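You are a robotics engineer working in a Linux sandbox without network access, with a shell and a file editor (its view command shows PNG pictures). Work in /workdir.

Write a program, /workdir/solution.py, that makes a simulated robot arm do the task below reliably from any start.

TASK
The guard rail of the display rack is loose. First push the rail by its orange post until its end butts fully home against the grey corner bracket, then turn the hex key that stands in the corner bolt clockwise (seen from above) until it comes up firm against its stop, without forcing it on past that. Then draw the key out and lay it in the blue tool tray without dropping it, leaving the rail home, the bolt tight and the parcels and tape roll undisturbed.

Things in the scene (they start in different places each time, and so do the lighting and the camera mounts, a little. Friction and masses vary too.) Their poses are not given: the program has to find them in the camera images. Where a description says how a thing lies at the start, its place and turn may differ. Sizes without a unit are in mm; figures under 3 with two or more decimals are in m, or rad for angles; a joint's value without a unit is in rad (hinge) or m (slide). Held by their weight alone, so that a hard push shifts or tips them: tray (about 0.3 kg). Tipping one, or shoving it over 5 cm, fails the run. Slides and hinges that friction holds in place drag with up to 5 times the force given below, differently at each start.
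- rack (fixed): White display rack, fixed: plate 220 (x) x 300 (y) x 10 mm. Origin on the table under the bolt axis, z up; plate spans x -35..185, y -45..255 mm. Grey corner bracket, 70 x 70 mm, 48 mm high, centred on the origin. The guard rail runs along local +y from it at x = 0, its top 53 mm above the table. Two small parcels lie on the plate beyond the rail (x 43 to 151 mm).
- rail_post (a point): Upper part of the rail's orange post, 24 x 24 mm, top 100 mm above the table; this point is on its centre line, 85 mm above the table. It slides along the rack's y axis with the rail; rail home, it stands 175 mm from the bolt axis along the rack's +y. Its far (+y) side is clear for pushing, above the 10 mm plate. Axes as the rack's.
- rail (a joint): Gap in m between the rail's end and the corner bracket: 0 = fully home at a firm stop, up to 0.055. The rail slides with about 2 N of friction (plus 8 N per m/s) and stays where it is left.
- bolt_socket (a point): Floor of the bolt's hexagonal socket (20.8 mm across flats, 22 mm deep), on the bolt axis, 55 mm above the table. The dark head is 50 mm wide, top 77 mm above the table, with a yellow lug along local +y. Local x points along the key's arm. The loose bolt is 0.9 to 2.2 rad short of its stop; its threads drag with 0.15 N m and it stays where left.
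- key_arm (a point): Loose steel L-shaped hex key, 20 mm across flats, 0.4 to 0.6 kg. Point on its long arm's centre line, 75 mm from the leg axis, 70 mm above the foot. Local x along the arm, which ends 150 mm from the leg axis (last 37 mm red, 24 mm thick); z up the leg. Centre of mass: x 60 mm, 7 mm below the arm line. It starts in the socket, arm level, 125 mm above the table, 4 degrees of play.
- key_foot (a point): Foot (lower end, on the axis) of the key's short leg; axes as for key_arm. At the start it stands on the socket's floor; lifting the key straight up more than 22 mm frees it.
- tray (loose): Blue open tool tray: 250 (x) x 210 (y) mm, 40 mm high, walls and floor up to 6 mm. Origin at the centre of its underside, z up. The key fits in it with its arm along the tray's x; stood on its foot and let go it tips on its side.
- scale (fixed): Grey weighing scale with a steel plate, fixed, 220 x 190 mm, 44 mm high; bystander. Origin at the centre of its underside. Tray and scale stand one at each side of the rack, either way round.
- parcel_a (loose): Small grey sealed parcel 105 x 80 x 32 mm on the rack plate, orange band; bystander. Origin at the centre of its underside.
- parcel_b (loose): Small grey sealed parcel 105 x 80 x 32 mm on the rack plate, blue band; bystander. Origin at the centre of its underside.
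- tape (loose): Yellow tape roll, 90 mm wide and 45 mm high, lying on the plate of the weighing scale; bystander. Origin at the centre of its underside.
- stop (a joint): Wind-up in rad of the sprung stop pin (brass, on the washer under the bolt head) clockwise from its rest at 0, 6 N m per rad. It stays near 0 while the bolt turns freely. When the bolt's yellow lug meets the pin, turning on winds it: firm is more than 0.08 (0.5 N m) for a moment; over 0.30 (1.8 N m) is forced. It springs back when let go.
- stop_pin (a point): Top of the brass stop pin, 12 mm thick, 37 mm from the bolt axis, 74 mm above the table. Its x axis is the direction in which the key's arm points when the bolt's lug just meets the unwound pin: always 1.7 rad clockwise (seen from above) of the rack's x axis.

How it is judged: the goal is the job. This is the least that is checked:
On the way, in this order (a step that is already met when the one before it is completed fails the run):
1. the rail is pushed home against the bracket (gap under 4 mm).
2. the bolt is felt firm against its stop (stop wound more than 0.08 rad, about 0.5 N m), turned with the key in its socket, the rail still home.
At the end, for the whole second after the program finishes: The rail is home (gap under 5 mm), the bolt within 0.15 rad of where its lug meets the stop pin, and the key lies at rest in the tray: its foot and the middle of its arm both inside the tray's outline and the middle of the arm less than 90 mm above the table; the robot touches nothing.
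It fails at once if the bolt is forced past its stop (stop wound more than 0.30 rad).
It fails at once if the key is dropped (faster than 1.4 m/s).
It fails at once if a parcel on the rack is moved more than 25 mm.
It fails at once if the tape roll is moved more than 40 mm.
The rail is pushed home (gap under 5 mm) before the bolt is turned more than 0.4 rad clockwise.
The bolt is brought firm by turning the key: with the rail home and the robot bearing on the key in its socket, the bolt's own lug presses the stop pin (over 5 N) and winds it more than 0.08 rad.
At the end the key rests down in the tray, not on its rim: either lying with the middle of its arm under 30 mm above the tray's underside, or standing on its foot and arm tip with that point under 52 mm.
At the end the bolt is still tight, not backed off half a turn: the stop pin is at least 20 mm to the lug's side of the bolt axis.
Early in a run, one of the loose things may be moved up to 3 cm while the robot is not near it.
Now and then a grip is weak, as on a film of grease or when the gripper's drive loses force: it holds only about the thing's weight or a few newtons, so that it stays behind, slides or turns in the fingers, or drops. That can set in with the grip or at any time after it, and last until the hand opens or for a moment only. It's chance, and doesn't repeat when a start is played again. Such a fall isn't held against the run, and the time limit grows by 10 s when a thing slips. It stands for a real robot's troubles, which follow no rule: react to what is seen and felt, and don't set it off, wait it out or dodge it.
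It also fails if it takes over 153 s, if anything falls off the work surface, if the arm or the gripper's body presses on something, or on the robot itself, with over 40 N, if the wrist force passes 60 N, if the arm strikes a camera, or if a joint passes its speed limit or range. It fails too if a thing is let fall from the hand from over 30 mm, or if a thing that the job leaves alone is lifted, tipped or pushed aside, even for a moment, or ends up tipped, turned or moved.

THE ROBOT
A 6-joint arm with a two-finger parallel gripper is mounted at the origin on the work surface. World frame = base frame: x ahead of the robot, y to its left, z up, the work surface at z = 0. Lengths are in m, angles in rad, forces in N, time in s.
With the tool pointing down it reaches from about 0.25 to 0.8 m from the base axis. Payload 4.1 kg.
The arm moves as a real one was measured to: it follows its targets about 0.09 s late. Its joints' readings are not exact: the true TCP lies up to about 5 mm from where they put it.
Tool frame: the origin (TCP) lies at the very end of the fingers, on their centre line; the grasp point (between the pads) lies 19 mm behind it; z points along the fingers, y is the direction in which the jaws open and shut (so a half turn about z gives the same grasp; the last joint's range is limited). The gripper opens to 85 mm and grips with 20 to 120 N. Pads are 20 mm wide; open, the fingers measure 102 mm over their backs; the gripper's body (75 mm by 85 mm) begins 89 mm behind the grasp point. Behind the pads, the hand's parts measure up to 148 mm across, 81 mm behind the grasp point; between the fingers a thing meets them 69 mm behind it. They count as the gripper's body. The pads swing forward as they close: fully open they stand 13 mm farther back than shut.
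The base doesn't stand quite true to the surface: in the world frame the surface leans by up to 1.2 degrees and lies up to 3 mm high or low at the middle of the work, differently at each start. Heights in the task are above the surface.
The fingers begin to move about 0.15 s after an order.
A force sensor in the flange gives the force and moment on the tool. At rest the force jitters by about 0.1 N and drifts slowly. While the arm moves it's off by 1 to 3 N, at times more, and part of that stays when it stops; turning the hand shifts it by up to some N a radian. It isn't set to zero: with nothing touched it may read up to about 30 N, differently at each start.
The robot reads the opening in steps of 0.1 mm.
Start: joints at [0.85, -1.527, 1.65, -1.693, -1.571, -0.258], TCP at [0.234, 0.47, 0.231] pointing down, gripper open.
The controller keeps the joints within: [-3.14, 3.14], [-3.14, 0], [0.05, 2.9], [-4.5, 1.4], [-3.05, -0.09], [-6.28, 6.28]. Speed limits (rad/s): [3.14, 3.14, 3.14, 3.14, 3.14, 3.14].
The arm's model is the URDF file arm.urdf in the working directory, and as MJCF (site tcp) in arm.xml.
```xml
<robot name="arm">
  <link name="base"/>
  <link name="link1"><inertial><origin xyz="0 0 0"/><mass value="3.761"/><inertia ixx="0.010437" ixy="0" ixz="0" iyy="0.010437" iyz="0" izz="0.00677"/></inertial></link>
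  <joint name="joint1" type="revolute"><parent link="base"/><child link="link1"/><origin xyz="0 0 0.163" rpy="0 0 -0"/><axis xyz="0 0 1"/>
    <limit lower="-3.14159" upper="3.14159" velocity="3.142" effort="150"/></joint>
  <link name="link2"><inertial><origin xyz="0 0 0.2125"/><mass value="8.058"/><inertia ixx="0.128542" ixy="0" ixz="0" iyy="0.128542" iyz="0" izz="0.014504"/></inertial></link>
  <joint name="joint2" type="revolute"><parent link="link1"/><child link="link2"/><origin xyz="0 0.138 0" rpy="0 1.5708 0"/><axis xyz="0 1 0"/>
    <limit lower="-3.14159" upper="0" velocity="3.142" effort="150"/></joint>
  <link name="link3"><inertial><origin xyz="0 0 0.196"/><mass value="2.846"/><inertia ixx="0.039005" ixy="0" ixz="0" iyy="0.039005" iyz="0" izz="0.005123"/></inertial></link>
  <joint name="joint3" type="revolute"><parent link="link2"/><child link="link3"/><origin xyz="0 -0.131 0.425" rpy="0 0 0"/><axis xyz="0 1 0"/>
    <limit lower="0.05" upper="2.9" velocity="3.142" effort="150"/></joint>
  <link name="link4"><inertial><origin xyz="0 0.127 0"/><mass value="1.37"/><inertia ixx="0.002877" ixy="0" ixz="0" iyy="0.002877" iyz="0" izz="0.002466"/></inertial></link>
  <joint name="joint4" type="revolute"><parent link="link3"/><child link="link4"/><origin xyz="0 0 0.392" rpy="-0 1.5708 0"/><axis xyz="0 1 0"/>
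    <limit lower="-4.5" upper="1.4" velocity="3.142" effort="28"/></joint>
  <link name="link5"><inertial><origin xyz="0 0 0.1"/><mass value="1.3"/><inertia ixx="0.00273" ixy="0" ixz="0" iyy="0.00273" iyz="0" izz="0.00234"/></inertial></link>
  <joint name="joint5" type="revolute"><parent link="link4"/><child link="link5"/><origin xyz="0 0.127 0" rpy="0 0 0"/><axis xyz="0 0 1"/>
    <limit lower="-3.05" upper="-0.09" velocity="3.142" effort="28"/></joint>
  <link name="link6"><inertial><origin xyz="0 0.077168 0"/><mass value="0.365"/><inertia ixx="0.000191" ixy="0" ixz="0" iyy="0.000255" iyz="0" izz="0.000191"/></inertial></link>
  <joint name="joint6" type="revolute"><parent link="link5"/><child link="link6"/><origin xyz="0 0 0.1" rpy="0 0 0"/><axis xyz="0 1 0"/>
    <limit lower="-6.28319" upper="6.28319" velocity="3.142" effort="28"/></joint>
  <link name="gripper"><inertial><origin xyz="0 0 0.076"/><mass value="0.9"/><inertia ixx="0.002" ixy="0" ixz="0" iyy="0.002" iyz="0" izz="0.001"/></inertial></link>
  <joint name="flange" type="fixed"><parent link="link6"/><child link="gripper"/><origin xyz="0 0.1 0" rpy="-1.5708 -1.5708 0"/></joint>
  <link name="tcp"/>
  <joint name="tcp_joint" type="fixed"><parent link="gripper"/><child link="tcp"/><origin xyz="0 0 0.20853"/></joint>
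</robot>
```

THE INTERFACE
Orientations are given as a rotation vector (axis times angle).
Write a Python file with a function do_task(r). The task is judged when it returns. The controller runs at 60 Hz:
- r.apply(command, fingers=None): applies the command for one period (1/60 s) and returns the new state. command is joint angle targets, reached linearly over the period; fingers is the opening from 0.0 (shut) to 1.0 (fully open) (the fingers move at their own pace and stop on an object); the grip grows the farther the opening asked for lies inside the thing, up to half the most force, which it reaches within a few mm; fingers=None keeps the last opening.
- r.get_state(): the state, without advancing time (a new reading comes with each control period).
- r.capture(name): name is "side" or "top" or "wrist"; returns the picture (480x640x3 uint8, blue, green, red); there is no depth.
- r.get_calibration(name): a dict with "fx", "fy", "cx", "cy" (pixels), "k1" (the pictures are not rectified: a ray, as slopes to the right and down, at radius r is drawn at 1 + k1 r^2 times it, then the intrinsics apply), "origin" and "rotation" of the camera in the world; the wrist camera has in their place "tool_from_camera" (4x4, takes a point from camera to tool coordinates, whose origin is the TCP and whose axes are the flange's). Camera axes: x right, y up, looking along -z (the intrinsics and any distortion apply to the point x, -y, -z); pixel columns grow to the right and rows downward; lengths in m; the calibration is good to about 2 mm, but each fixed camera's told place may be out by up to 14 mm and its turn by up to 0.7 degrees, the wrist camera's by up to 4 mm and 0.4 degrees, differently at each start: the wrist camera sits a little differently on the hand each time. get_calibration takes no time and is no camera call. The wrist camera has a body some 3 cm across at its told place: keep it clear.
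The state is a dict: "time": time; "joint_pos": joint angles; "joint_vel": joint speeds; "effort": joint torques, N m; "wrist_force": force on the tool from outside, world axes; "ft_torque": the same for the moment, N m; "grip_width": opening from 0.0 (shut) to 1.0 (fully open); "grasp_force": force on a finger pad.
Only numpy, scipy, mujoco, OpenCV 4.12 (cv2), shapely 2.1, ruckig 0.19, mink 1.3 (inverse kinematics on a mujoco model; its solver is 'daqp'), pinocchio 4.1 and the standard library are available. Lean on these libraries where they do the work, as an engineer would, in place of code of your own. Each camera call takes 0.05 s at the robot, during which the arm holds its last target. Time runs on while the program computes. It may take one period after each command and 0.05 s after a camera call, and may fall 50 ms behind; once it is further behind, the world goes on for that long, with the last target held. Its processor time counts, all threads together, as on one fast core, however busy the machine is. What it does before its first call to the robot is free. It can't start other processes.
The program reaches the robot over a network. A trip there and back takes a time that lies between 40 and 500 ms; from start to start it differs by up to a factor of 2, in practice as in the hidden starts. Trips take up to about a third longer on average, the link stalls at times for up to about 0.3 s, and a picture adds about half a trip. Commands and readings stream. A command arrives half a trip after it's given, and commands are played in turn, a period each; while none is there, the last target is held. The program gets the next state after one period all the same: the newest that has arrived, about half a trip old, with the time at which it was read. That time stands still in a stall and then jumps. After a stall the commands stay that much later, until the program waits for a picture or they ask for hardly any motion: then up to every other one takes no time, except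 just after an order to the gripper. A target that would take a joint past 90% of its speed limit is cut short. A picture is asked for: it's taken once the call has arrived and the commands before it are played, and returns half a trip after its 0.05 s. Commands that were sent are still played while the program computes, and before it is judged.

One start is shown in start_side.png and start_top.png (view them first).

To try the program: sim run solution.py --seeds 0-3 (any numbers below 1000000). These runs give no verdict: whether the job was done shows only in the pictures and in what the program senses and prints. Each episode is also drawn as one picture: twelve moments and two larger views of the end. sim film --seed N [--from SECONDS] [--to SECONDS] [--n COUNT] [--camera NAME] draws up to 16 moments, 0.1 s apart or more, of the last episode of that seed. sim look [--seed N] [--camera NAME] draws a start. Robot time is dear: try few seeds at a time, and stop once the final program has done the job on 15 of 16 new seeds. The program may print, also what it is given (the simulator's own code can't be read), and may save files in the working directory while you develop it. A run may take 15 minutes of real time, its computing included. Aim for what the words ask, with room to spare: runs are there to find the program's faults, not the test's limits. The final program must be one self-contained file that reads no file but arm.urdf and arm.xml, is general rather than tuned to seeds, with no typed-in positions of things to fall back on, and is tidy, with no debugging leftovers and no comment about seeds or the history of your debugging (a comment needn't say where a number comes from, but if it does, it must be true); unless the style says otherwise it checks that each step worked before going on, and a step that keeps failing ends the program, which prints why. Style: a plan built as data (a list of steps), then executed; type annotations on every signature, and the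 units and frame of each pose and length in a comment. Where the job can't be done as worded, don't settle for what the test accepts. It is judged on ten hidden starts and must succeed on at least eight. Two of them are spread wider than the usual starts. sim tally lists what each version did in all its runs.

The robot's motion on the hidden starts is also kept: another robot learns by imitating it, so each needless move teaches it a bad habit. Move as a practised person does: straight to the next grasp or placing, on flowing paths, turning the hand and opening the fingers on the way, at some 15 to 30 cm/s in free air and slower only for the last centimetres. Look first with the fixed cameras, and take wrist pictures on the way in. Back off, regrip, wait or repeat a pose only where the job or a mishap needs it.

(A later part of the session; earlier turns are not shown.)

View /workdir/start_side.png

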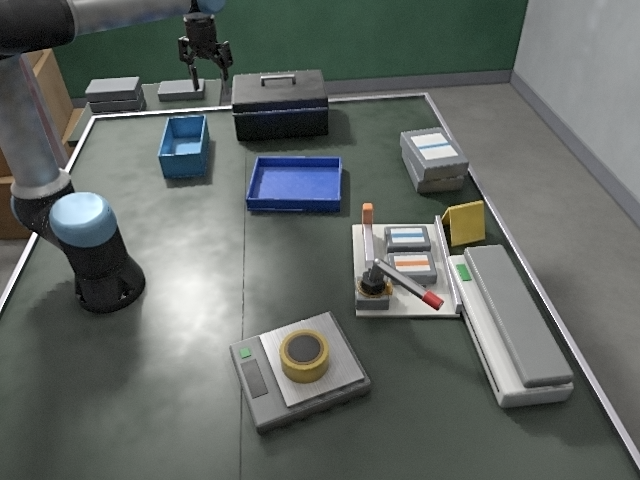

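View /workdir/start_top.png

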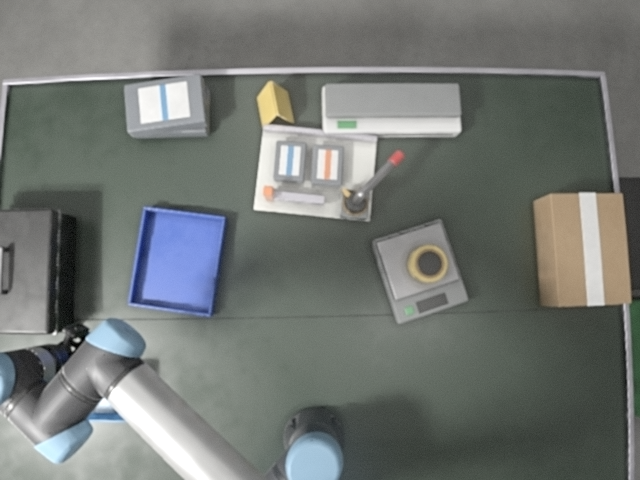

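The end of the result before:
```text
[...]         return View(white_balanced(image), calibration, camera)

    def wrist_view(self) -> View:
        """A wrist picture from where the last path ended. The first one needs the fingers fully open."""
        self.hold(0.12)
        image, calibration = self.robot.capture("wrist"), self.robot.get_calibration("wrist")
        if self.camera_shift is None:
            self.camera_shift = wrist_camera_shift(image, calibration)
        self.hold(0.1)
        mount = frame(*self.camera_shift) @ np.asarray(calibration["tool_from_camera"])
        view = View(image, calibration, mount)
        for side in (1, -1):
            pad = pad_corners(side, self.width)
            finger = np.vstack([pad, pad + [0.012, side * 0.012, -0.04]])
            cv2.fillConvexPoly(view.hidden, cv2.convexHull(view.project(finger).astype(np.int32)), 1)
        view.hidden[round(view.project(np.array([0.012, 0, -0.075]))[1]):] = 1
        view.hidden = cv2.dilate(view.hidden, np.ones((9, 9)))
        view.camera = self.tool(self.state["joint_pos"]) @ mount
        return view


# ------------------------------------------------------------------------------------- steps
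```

```bash
cd /workdir && md5sum solution.py && sim run solution.py --seeds 3008-3015 | grep -v -e drawn -e printed; cat ends.py
```

```text
d698b70c37d1bb24662727acf18d8a85  solution.py
seed 3008: ran (29.47 s, 0.68 s of it while the program computed)
  peaks (forces smoothed over 0.04 s; joint_speed as a share of its limit): {'wrist_N': 26.81, 'joint_speed': 0.62}
    Done after 27.6 s: rail home, bolt tight, key in the tray.
seed 3009: ran (34.12 s, 0.63 s of it while the program computed)
  peaks (forces smoothed over 0.04 s; joint_speed as a share of its limit): {'wrist_N': 21.7, 'joint_speed': 0.53}
    16.3 s: could not carry the key to the tray: the grip has gone weak
    Done after 32.4 s: rail home, bolt tight, key in the tray.
seed 3010: ran (28.78 s, 0.68 s of it while the program computed)
  peaks (forces smoothed over 0.04 s; joint_speed as a share of its limit): {'wrist_N': 25.87, 'joint_speed': 0.43}
    Done after 27.1 s: rail home, bolt tight, key in the tray.
seed 3011: ran (29.27 s, 0.76 s of it while the program computed)
  peaks (forces smoothed over 0.04 s; joint_speed as a share of its limit): {'wrist_N': 24.87, 'joint_speed': 0.39}
    Done after 27.6 s: rail home, bolt tight, key in the tray.
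seed 3012: ran (30.75 s, 0.74 s of it while the program computed)
  peaks (forces smoothed over 0.04 s; joint_speed as a share of its limit): {'wrist_N': 29.28, 'joint_speed': 0.56}
    Done after 29.0 s: rail home, bolt tight, key in the tray.
seed 3013: ran (29.8 s, 0.7 s of it while the program computed)
  peaks (forces smoothed over 0.04 s; joint_speed as a share of its limit): {'wrist_N': 26.47, 'joint_speed': 0.49}
    Done after 27.9 s: rail home, bolt tight, key in the tray.
seed 3014: ran (30.06 s, 0.68 s of it while the program computed)
  peaks (forces smoothed over 0.04 s; joint_speed as a share of its limit): {'wrist_N': 41.04, 'joint_speed': 0.3}
    Done after 28.3 s: rail home, bolt tight, key in the tray.
seed 3015: ran (27.4 s, 0.61 s of it while the program computed)
  peaks (forces smoothed over 0.04 s; joint_speed as a share of its limit): {'wrist_N': 22.96, 'joint_speed': 0.52}
    Done after 25.8 s: rail home, bolt tight, key in the tray.
8 run
import cv2,glob,numpy as np
for n,ss in(('a',range(2000,2008)),('b',range(2008,2016))):
    o=[]
    for s in ss:
        im=cv2.imread(sorted(glob.glob(f'pics/film_*_{s}.png'))[-1]);w=cv2.resize(im[675:,:600],(440,330));t=cv2.resize(im[675:,600:][90:290,150:450],(495,330),interpolation=cv2.INTER_CUBIC)
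        x=np.hstack([w,t]);cv2.putText(x,str(s),(5,320),0,.7,(0,255,255),2);o.append(x)
    cv2.imwrite(f'pics/ends_{n}.png',np.vstack([np.hstack(o[i:i+2]) for i in range(0,8,2)]))
```

```bash
cd /workdir && sed -i 's/range(2000,2008)/range(3000,3008)/; s/range(2008,2016)/range(3008,3016)/' ends.py && python ends.py && ls pics/film_*_3009.png pics/film_*_3014.png; sim tally | tail -30
```

View /workdir/pics/ends_a.png

View /workdir/pics/ends_b.png

```text
pics/film_89_3009.png
pics/film_89_3014.png
versions 1-4: 22 runs
version 5, _dev.py: 2 runs, on seeds 2-3; peak wrist force 55 N, highest fall 0 mm, largest shift of a thing to be left alone 0 mm
version 6, _dev.py: 4 runs, on seeds 4-7; peak wrist force 25 N, highest fall 0 mm, largest shift of a thing to be left alone 0 mm
version 7, _dev.py: 6 runs, on seeds 8-13; peak wrist force 30 N, highest fall 0 mm, largest shift of a thing to be left alone 0 mm
version 8, _lug.py: 3 runs, on seeds 9,11,13; peak wrist force 32 N, highest fall 0 mm, largest shift of a thing to be left alone 0 mm
version 9, _drop.py: 4 runs, on seeds 14-17; peak wrist force 62 N, highest fall 97 mm, largest shift of a thing to be left alone 0 mm
version 10, _drop.py: 4 runs, on seeds 15,17-19; peak wrist force 36 N, highest fall 111 mm, largest shift of a thing to be left alone 0 mm
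version 11, _drop.py: 4 runs, on seeds 1,7,10,12; peak wrist force 28 N, highest fall 114 mm, largest shift of a thing to be left alone 0 mm
version 12, _lug.py: 4 runs, on seeds 100-103; peak wrist force 29 N, highest fall 0 mm, largest shift of a thing to be left alone 0 mm
version 13, solution.py: 16 runs, on seeds 2000-2015; peak wrist force 54 N, highest fall 0 mm, largest shift of a thing to be left alone 0 mm
version 14, _dev.py: 2 runs, on seeds 2009,2013; peak wrist force 49 N, highest fall 0 mm, largest shift of a thing to be left alone 0 mm
version 15, _dev.py: 2 runs, on seeds 2009,2013; peak wrist force 34 N, highest fall 0 mm, largest shift of a thing to be left alone 0 mm
version 16, solution.py as it stands: 16 runs, on seeds 3000-3015; peak wrist force 41 N, highest fall 0 mm, largest shift of a thing to be left alone 0 mm
```

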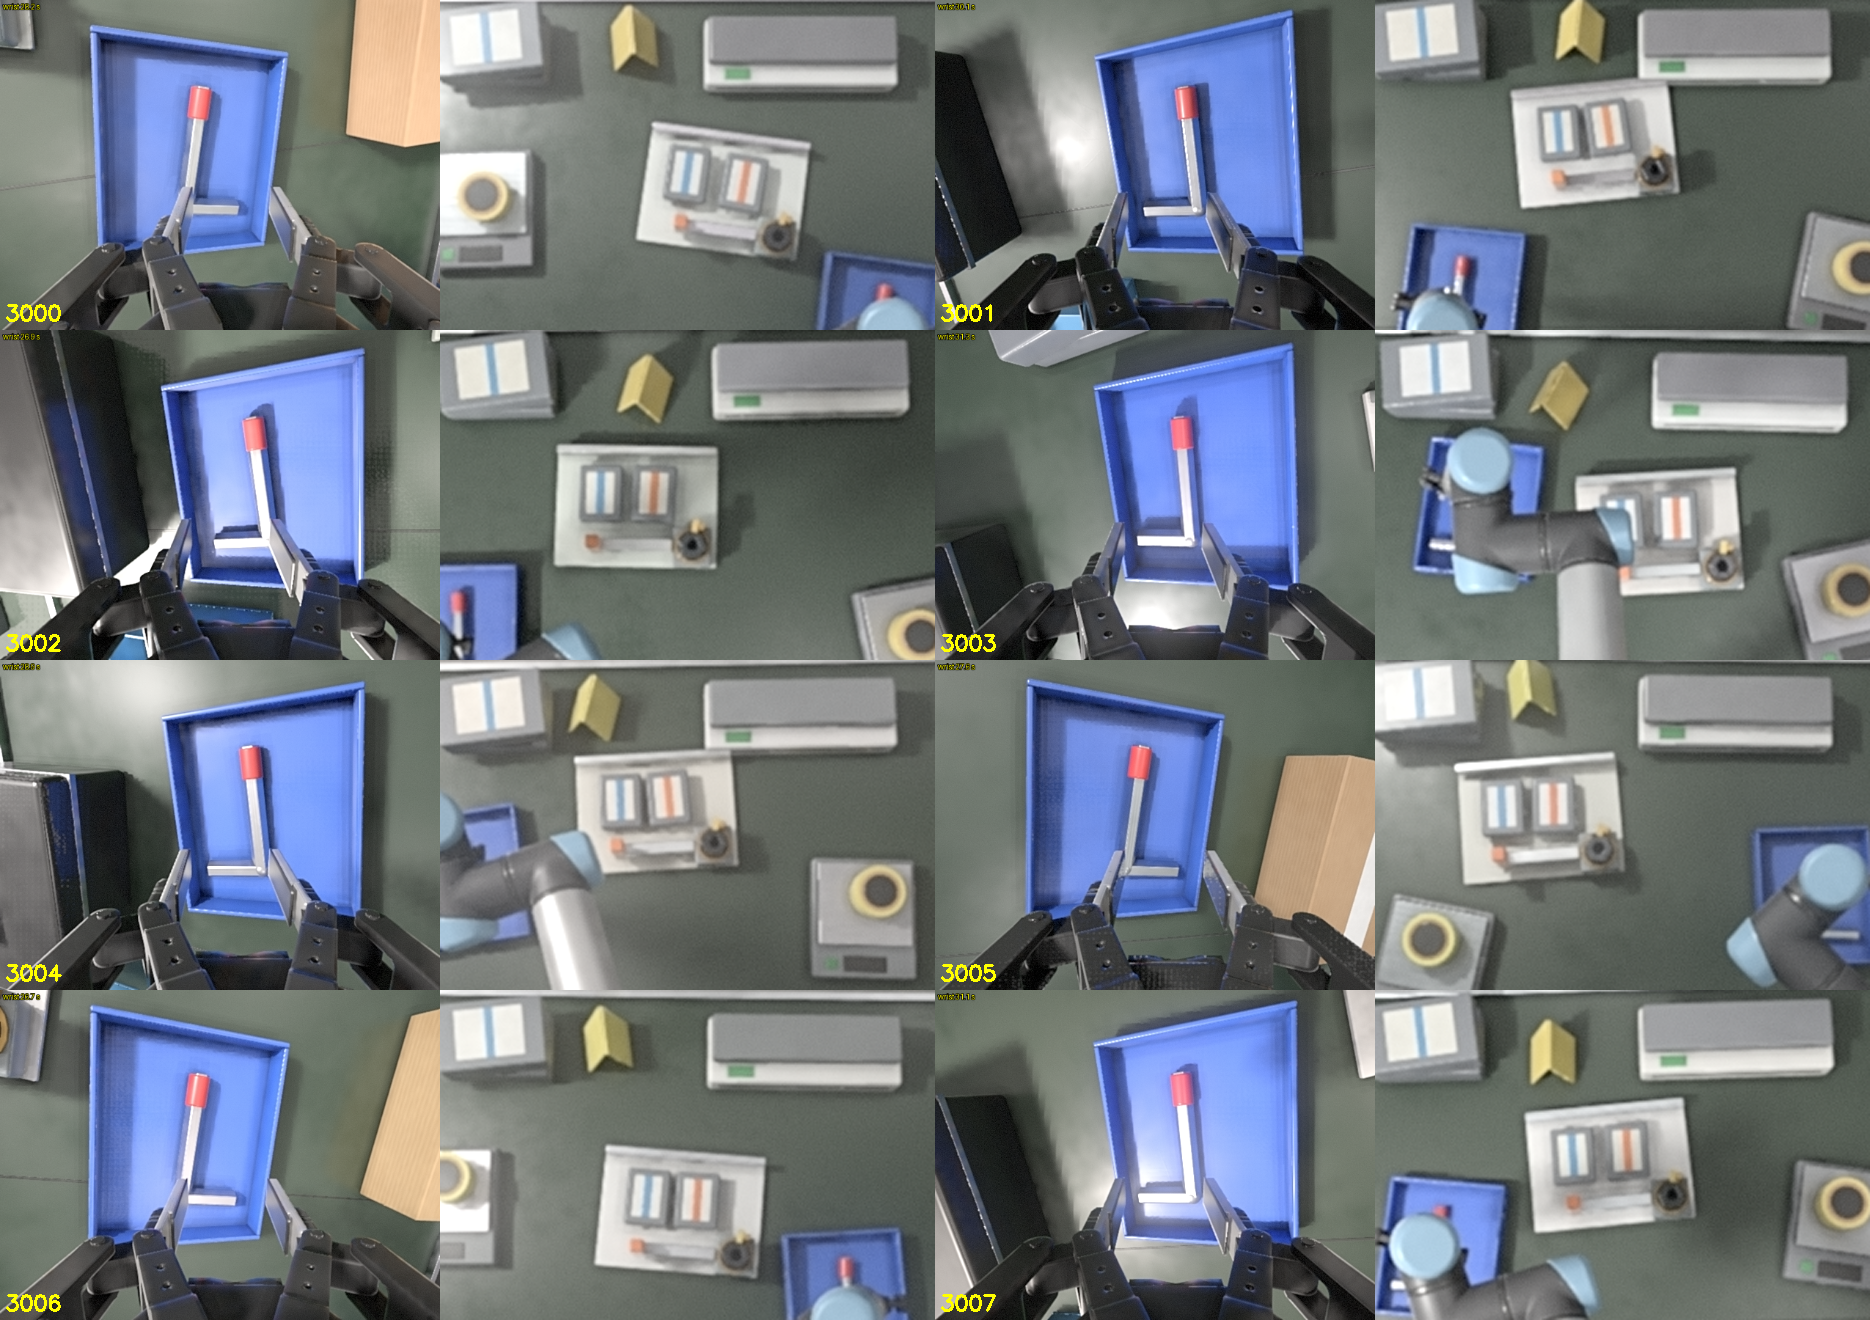

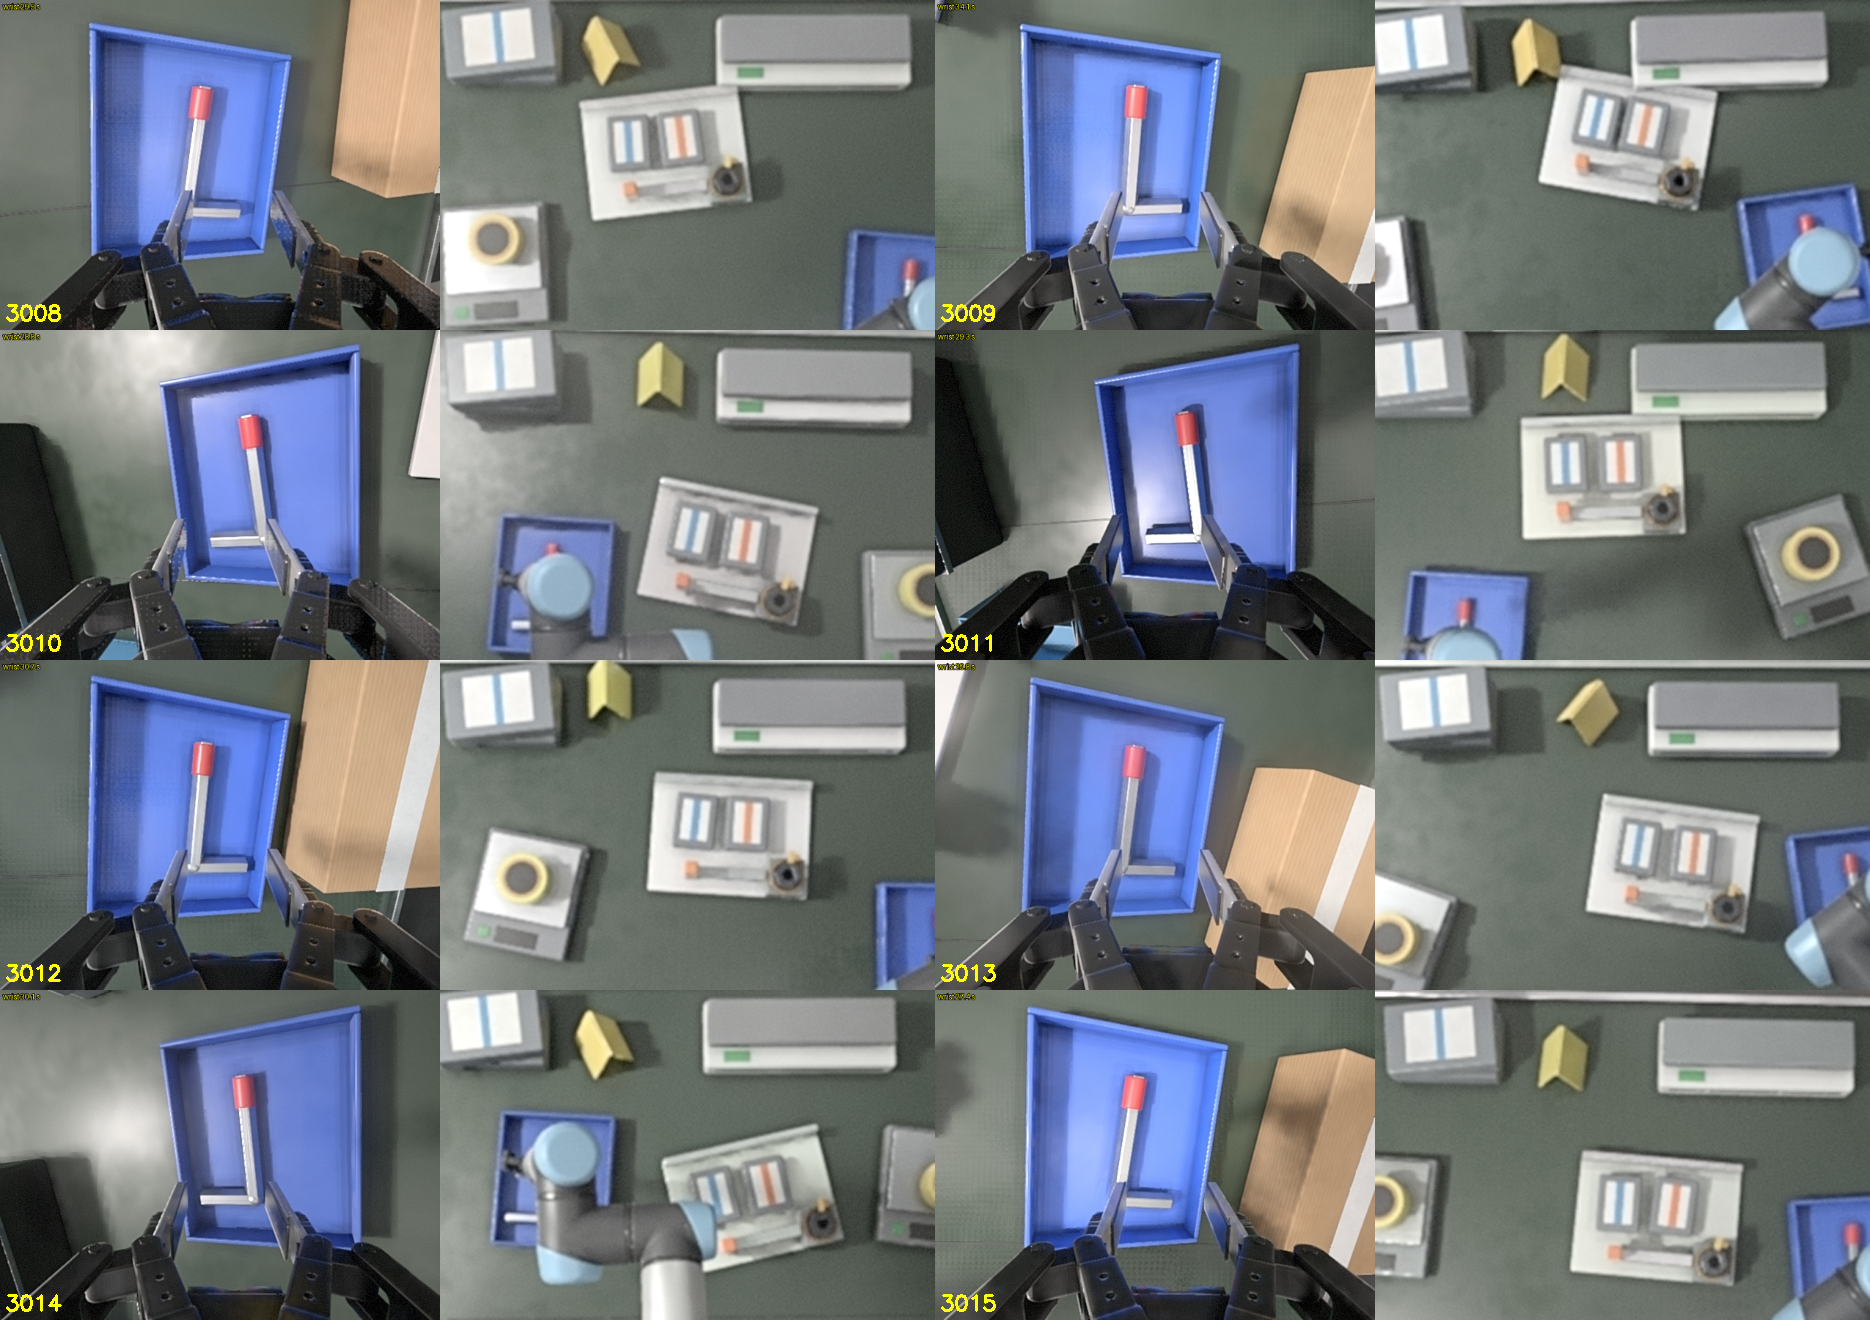

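```bash
cd /workdir && sim film --seed 3009 --from 14.5 --to 25 --n 16 --camera wrist; sim tally | head -8; md5sum solution.py; grep -n "gone weak" -B25 -A25 solution.py | head -120
```

```text
picture: /workdir/pics/part_3_3009.png
versions 1-4: 22 runs
version 5, _dev.py: 2 runs, on seeds 2-3; peak wrist force 55 N, highest fall 0 mm, largest shift of a thing to be left alone 0 mm
version 6, _dev.py: 4 runs, on seeds 4-7; peak wrist force 25 N, highest fall 0 mm, largest shift of a thing to be left alone 0 mm
version 7, _dev.py: 6 runs, on seeds 8-13; peak wrist force 30 N, highest fall 0 mm, largest shift of a thing to be left alone 0 mm
version 8, _lug.py: 3 runs, on seeds 9,11,13; peak wrist force 32 N, highest fall 0 mm, largest shift of a thing to be left alone 0 mm
version 9, _drop.py: 4 runs, on seeds 14-17; peak wrist force 62 N, highest fall 97 mm, largest shift of a thing to be left alone 0 mm
version 10, _drop.py: 4 runs, on seeds 15,17-19; peak wrist force 36 N, highest fall 111 mm, largest shift of a thing to be left alone 0 mm
version 11, _drop.py: 4 runs, on seeds 1,7,10,12; peak wrist force 28 N, highest fall 114 mm, largest shift of a thing to be left alone 0 mm
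d698b70c37d1bb24662727acf18d8a85  solution.py
898-        arm.follow(unwinding(job))
899-        raise StepFailed(f"no firm stop: only {excess:.2f} N m above the threads' drag")
900-
901-
902-def unwinding(job: Job) -> list[Leg]:
903-    """The way back from the wound stop to where the key stands slack in the socket."""
904-    angles = np.linspace(job.arm.pose[3] - job.rack.pose[3], job.rack.key_angle, 8)[1:]
905-    return [Leg(job.hand_in_socket(angle, rise=job.rack.key_rise), 0.7 * KEY_BALANCE_X) for angle in angles]
906-
907-
908-def lay_heading(job: Job) -> float:
909-    """The key's heading (rad, world frame) along the tray's x.
910-
911-    A key that hangs leg down points away from the robot, so that tipping it does not fold the arm up.
912-    """
913-    near = np.arctan2(job.tray[1], job.tray[0]) / 2 if leg_down(job.held) else job.arm.pose[3]
914-    return near + wrap(2 * (job.tray[3] - near)) / 2
915-
916-
917-def carry_key(job: Job) -> None:
918-    """Draw the key out, or lift it from where it lies, and bring it over the tray."""
919-    arm, rack = job.arm, job.rack
920-    if job.key_place == "socket":
921-        if job.grip_weak():
922-            arm.follow(unwinding(job))
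923:            raise StepFailed("the grip has gone weak")
924-        legs = unwinding(job) + [Leg(job.hand_in_socket(rack.key_angle, rise=SOCKET_DEPTH + 0.004), 0.06),
925-                                 Leg(job.hand_in_socket(rack.key_angle, rise=DRAW_HEIGHT), APPROACH)]
926-    else:
927-        legs = [Leg(raised(arm.pose, 0.02), 0.08),
928-                Leg(np.r_[arm.pose[:2], rack.pose[2] + LOOK_HEIGHT - 0.02, arm.pose[3:]], 0.2)]
929-    start, heading = legs[-1].pose, lay_heading(job)
930-    over = np.r_[moved(frame(*job.tray[:3], heading), [-0.02, 0, LOOK_HEIGHT]), heading, start[4], 0]
931-    if (rack.local(start[:3])[1] - POST_HOME_Y) * (rack.local(over[:3])[1] - POST_HOME_Y) < 0:
932-        halfway = (start + over) / 2
933-        x, y, z = rack.local(halfway[:3])
934-        halfway[:3] = rack.at(min(x, PLATE_X[0] - 0.08), y, z)[:3]  # the key stays off the parcels
935-        legs.append(Leg(halfway, TRAVEL))
936-    legs.append(Leg(over, TRAVEL))
937-
938-    def trouble() -> bool:
939-        job.key = arm.hand() @ job.held
940-        return job.key_lost() or arm.force() > FORCE_LIMIT
941-
942-    if arm.follow(legs, trouble, blend=0.5):
943-        raise StepFailed("the key slipped from the fingers" if job.key_lost() else "the key is stuck")
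944-
945-
946-def refit_tray(job: Job, view: View) -> bool:
947-    """Correct the pose of the tray, which may have been shifted; returns whether the view shows its rim."""
948-    tray = np.r_[job.tray[:2], job.table_height(job.tray[:3]), job.tray[3], 0, 0]
```

View /workdir/pics/part_3_3009.png

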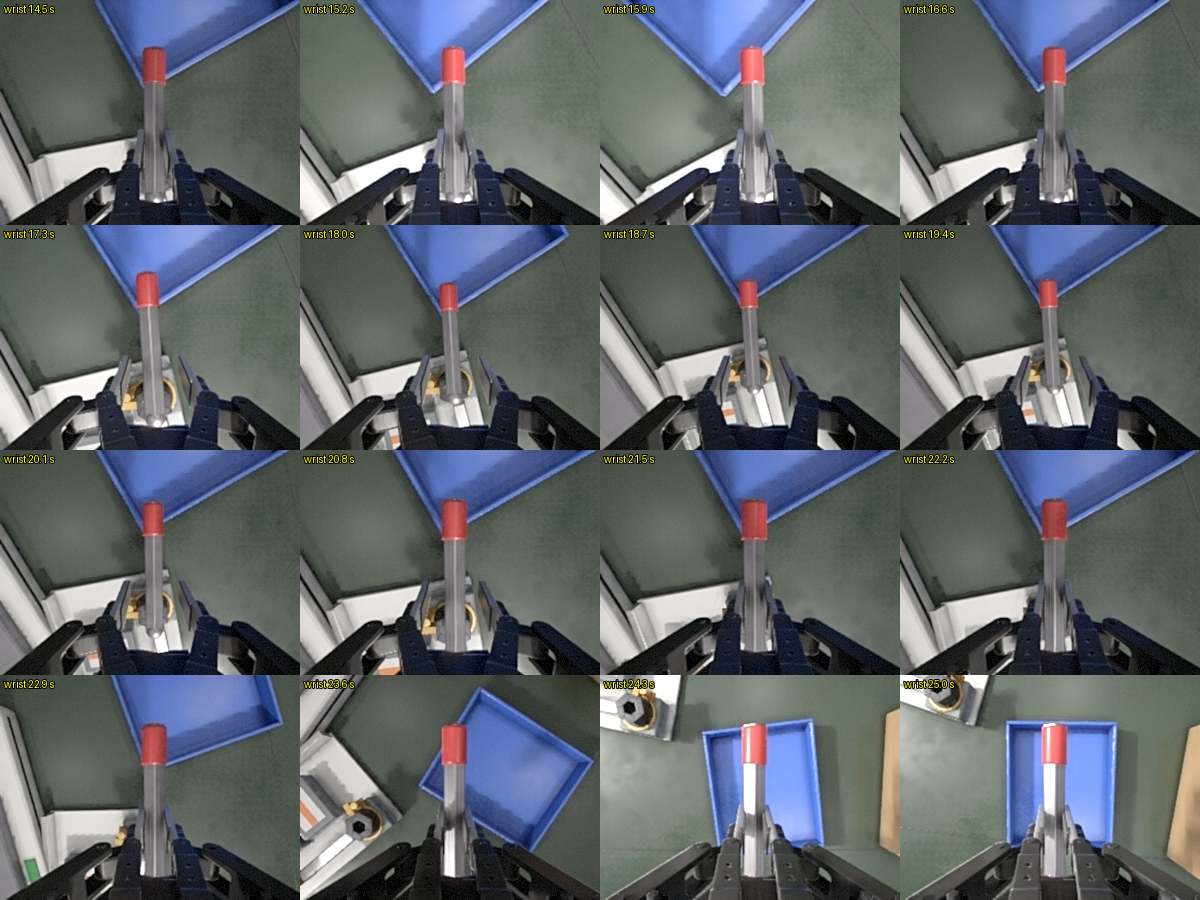

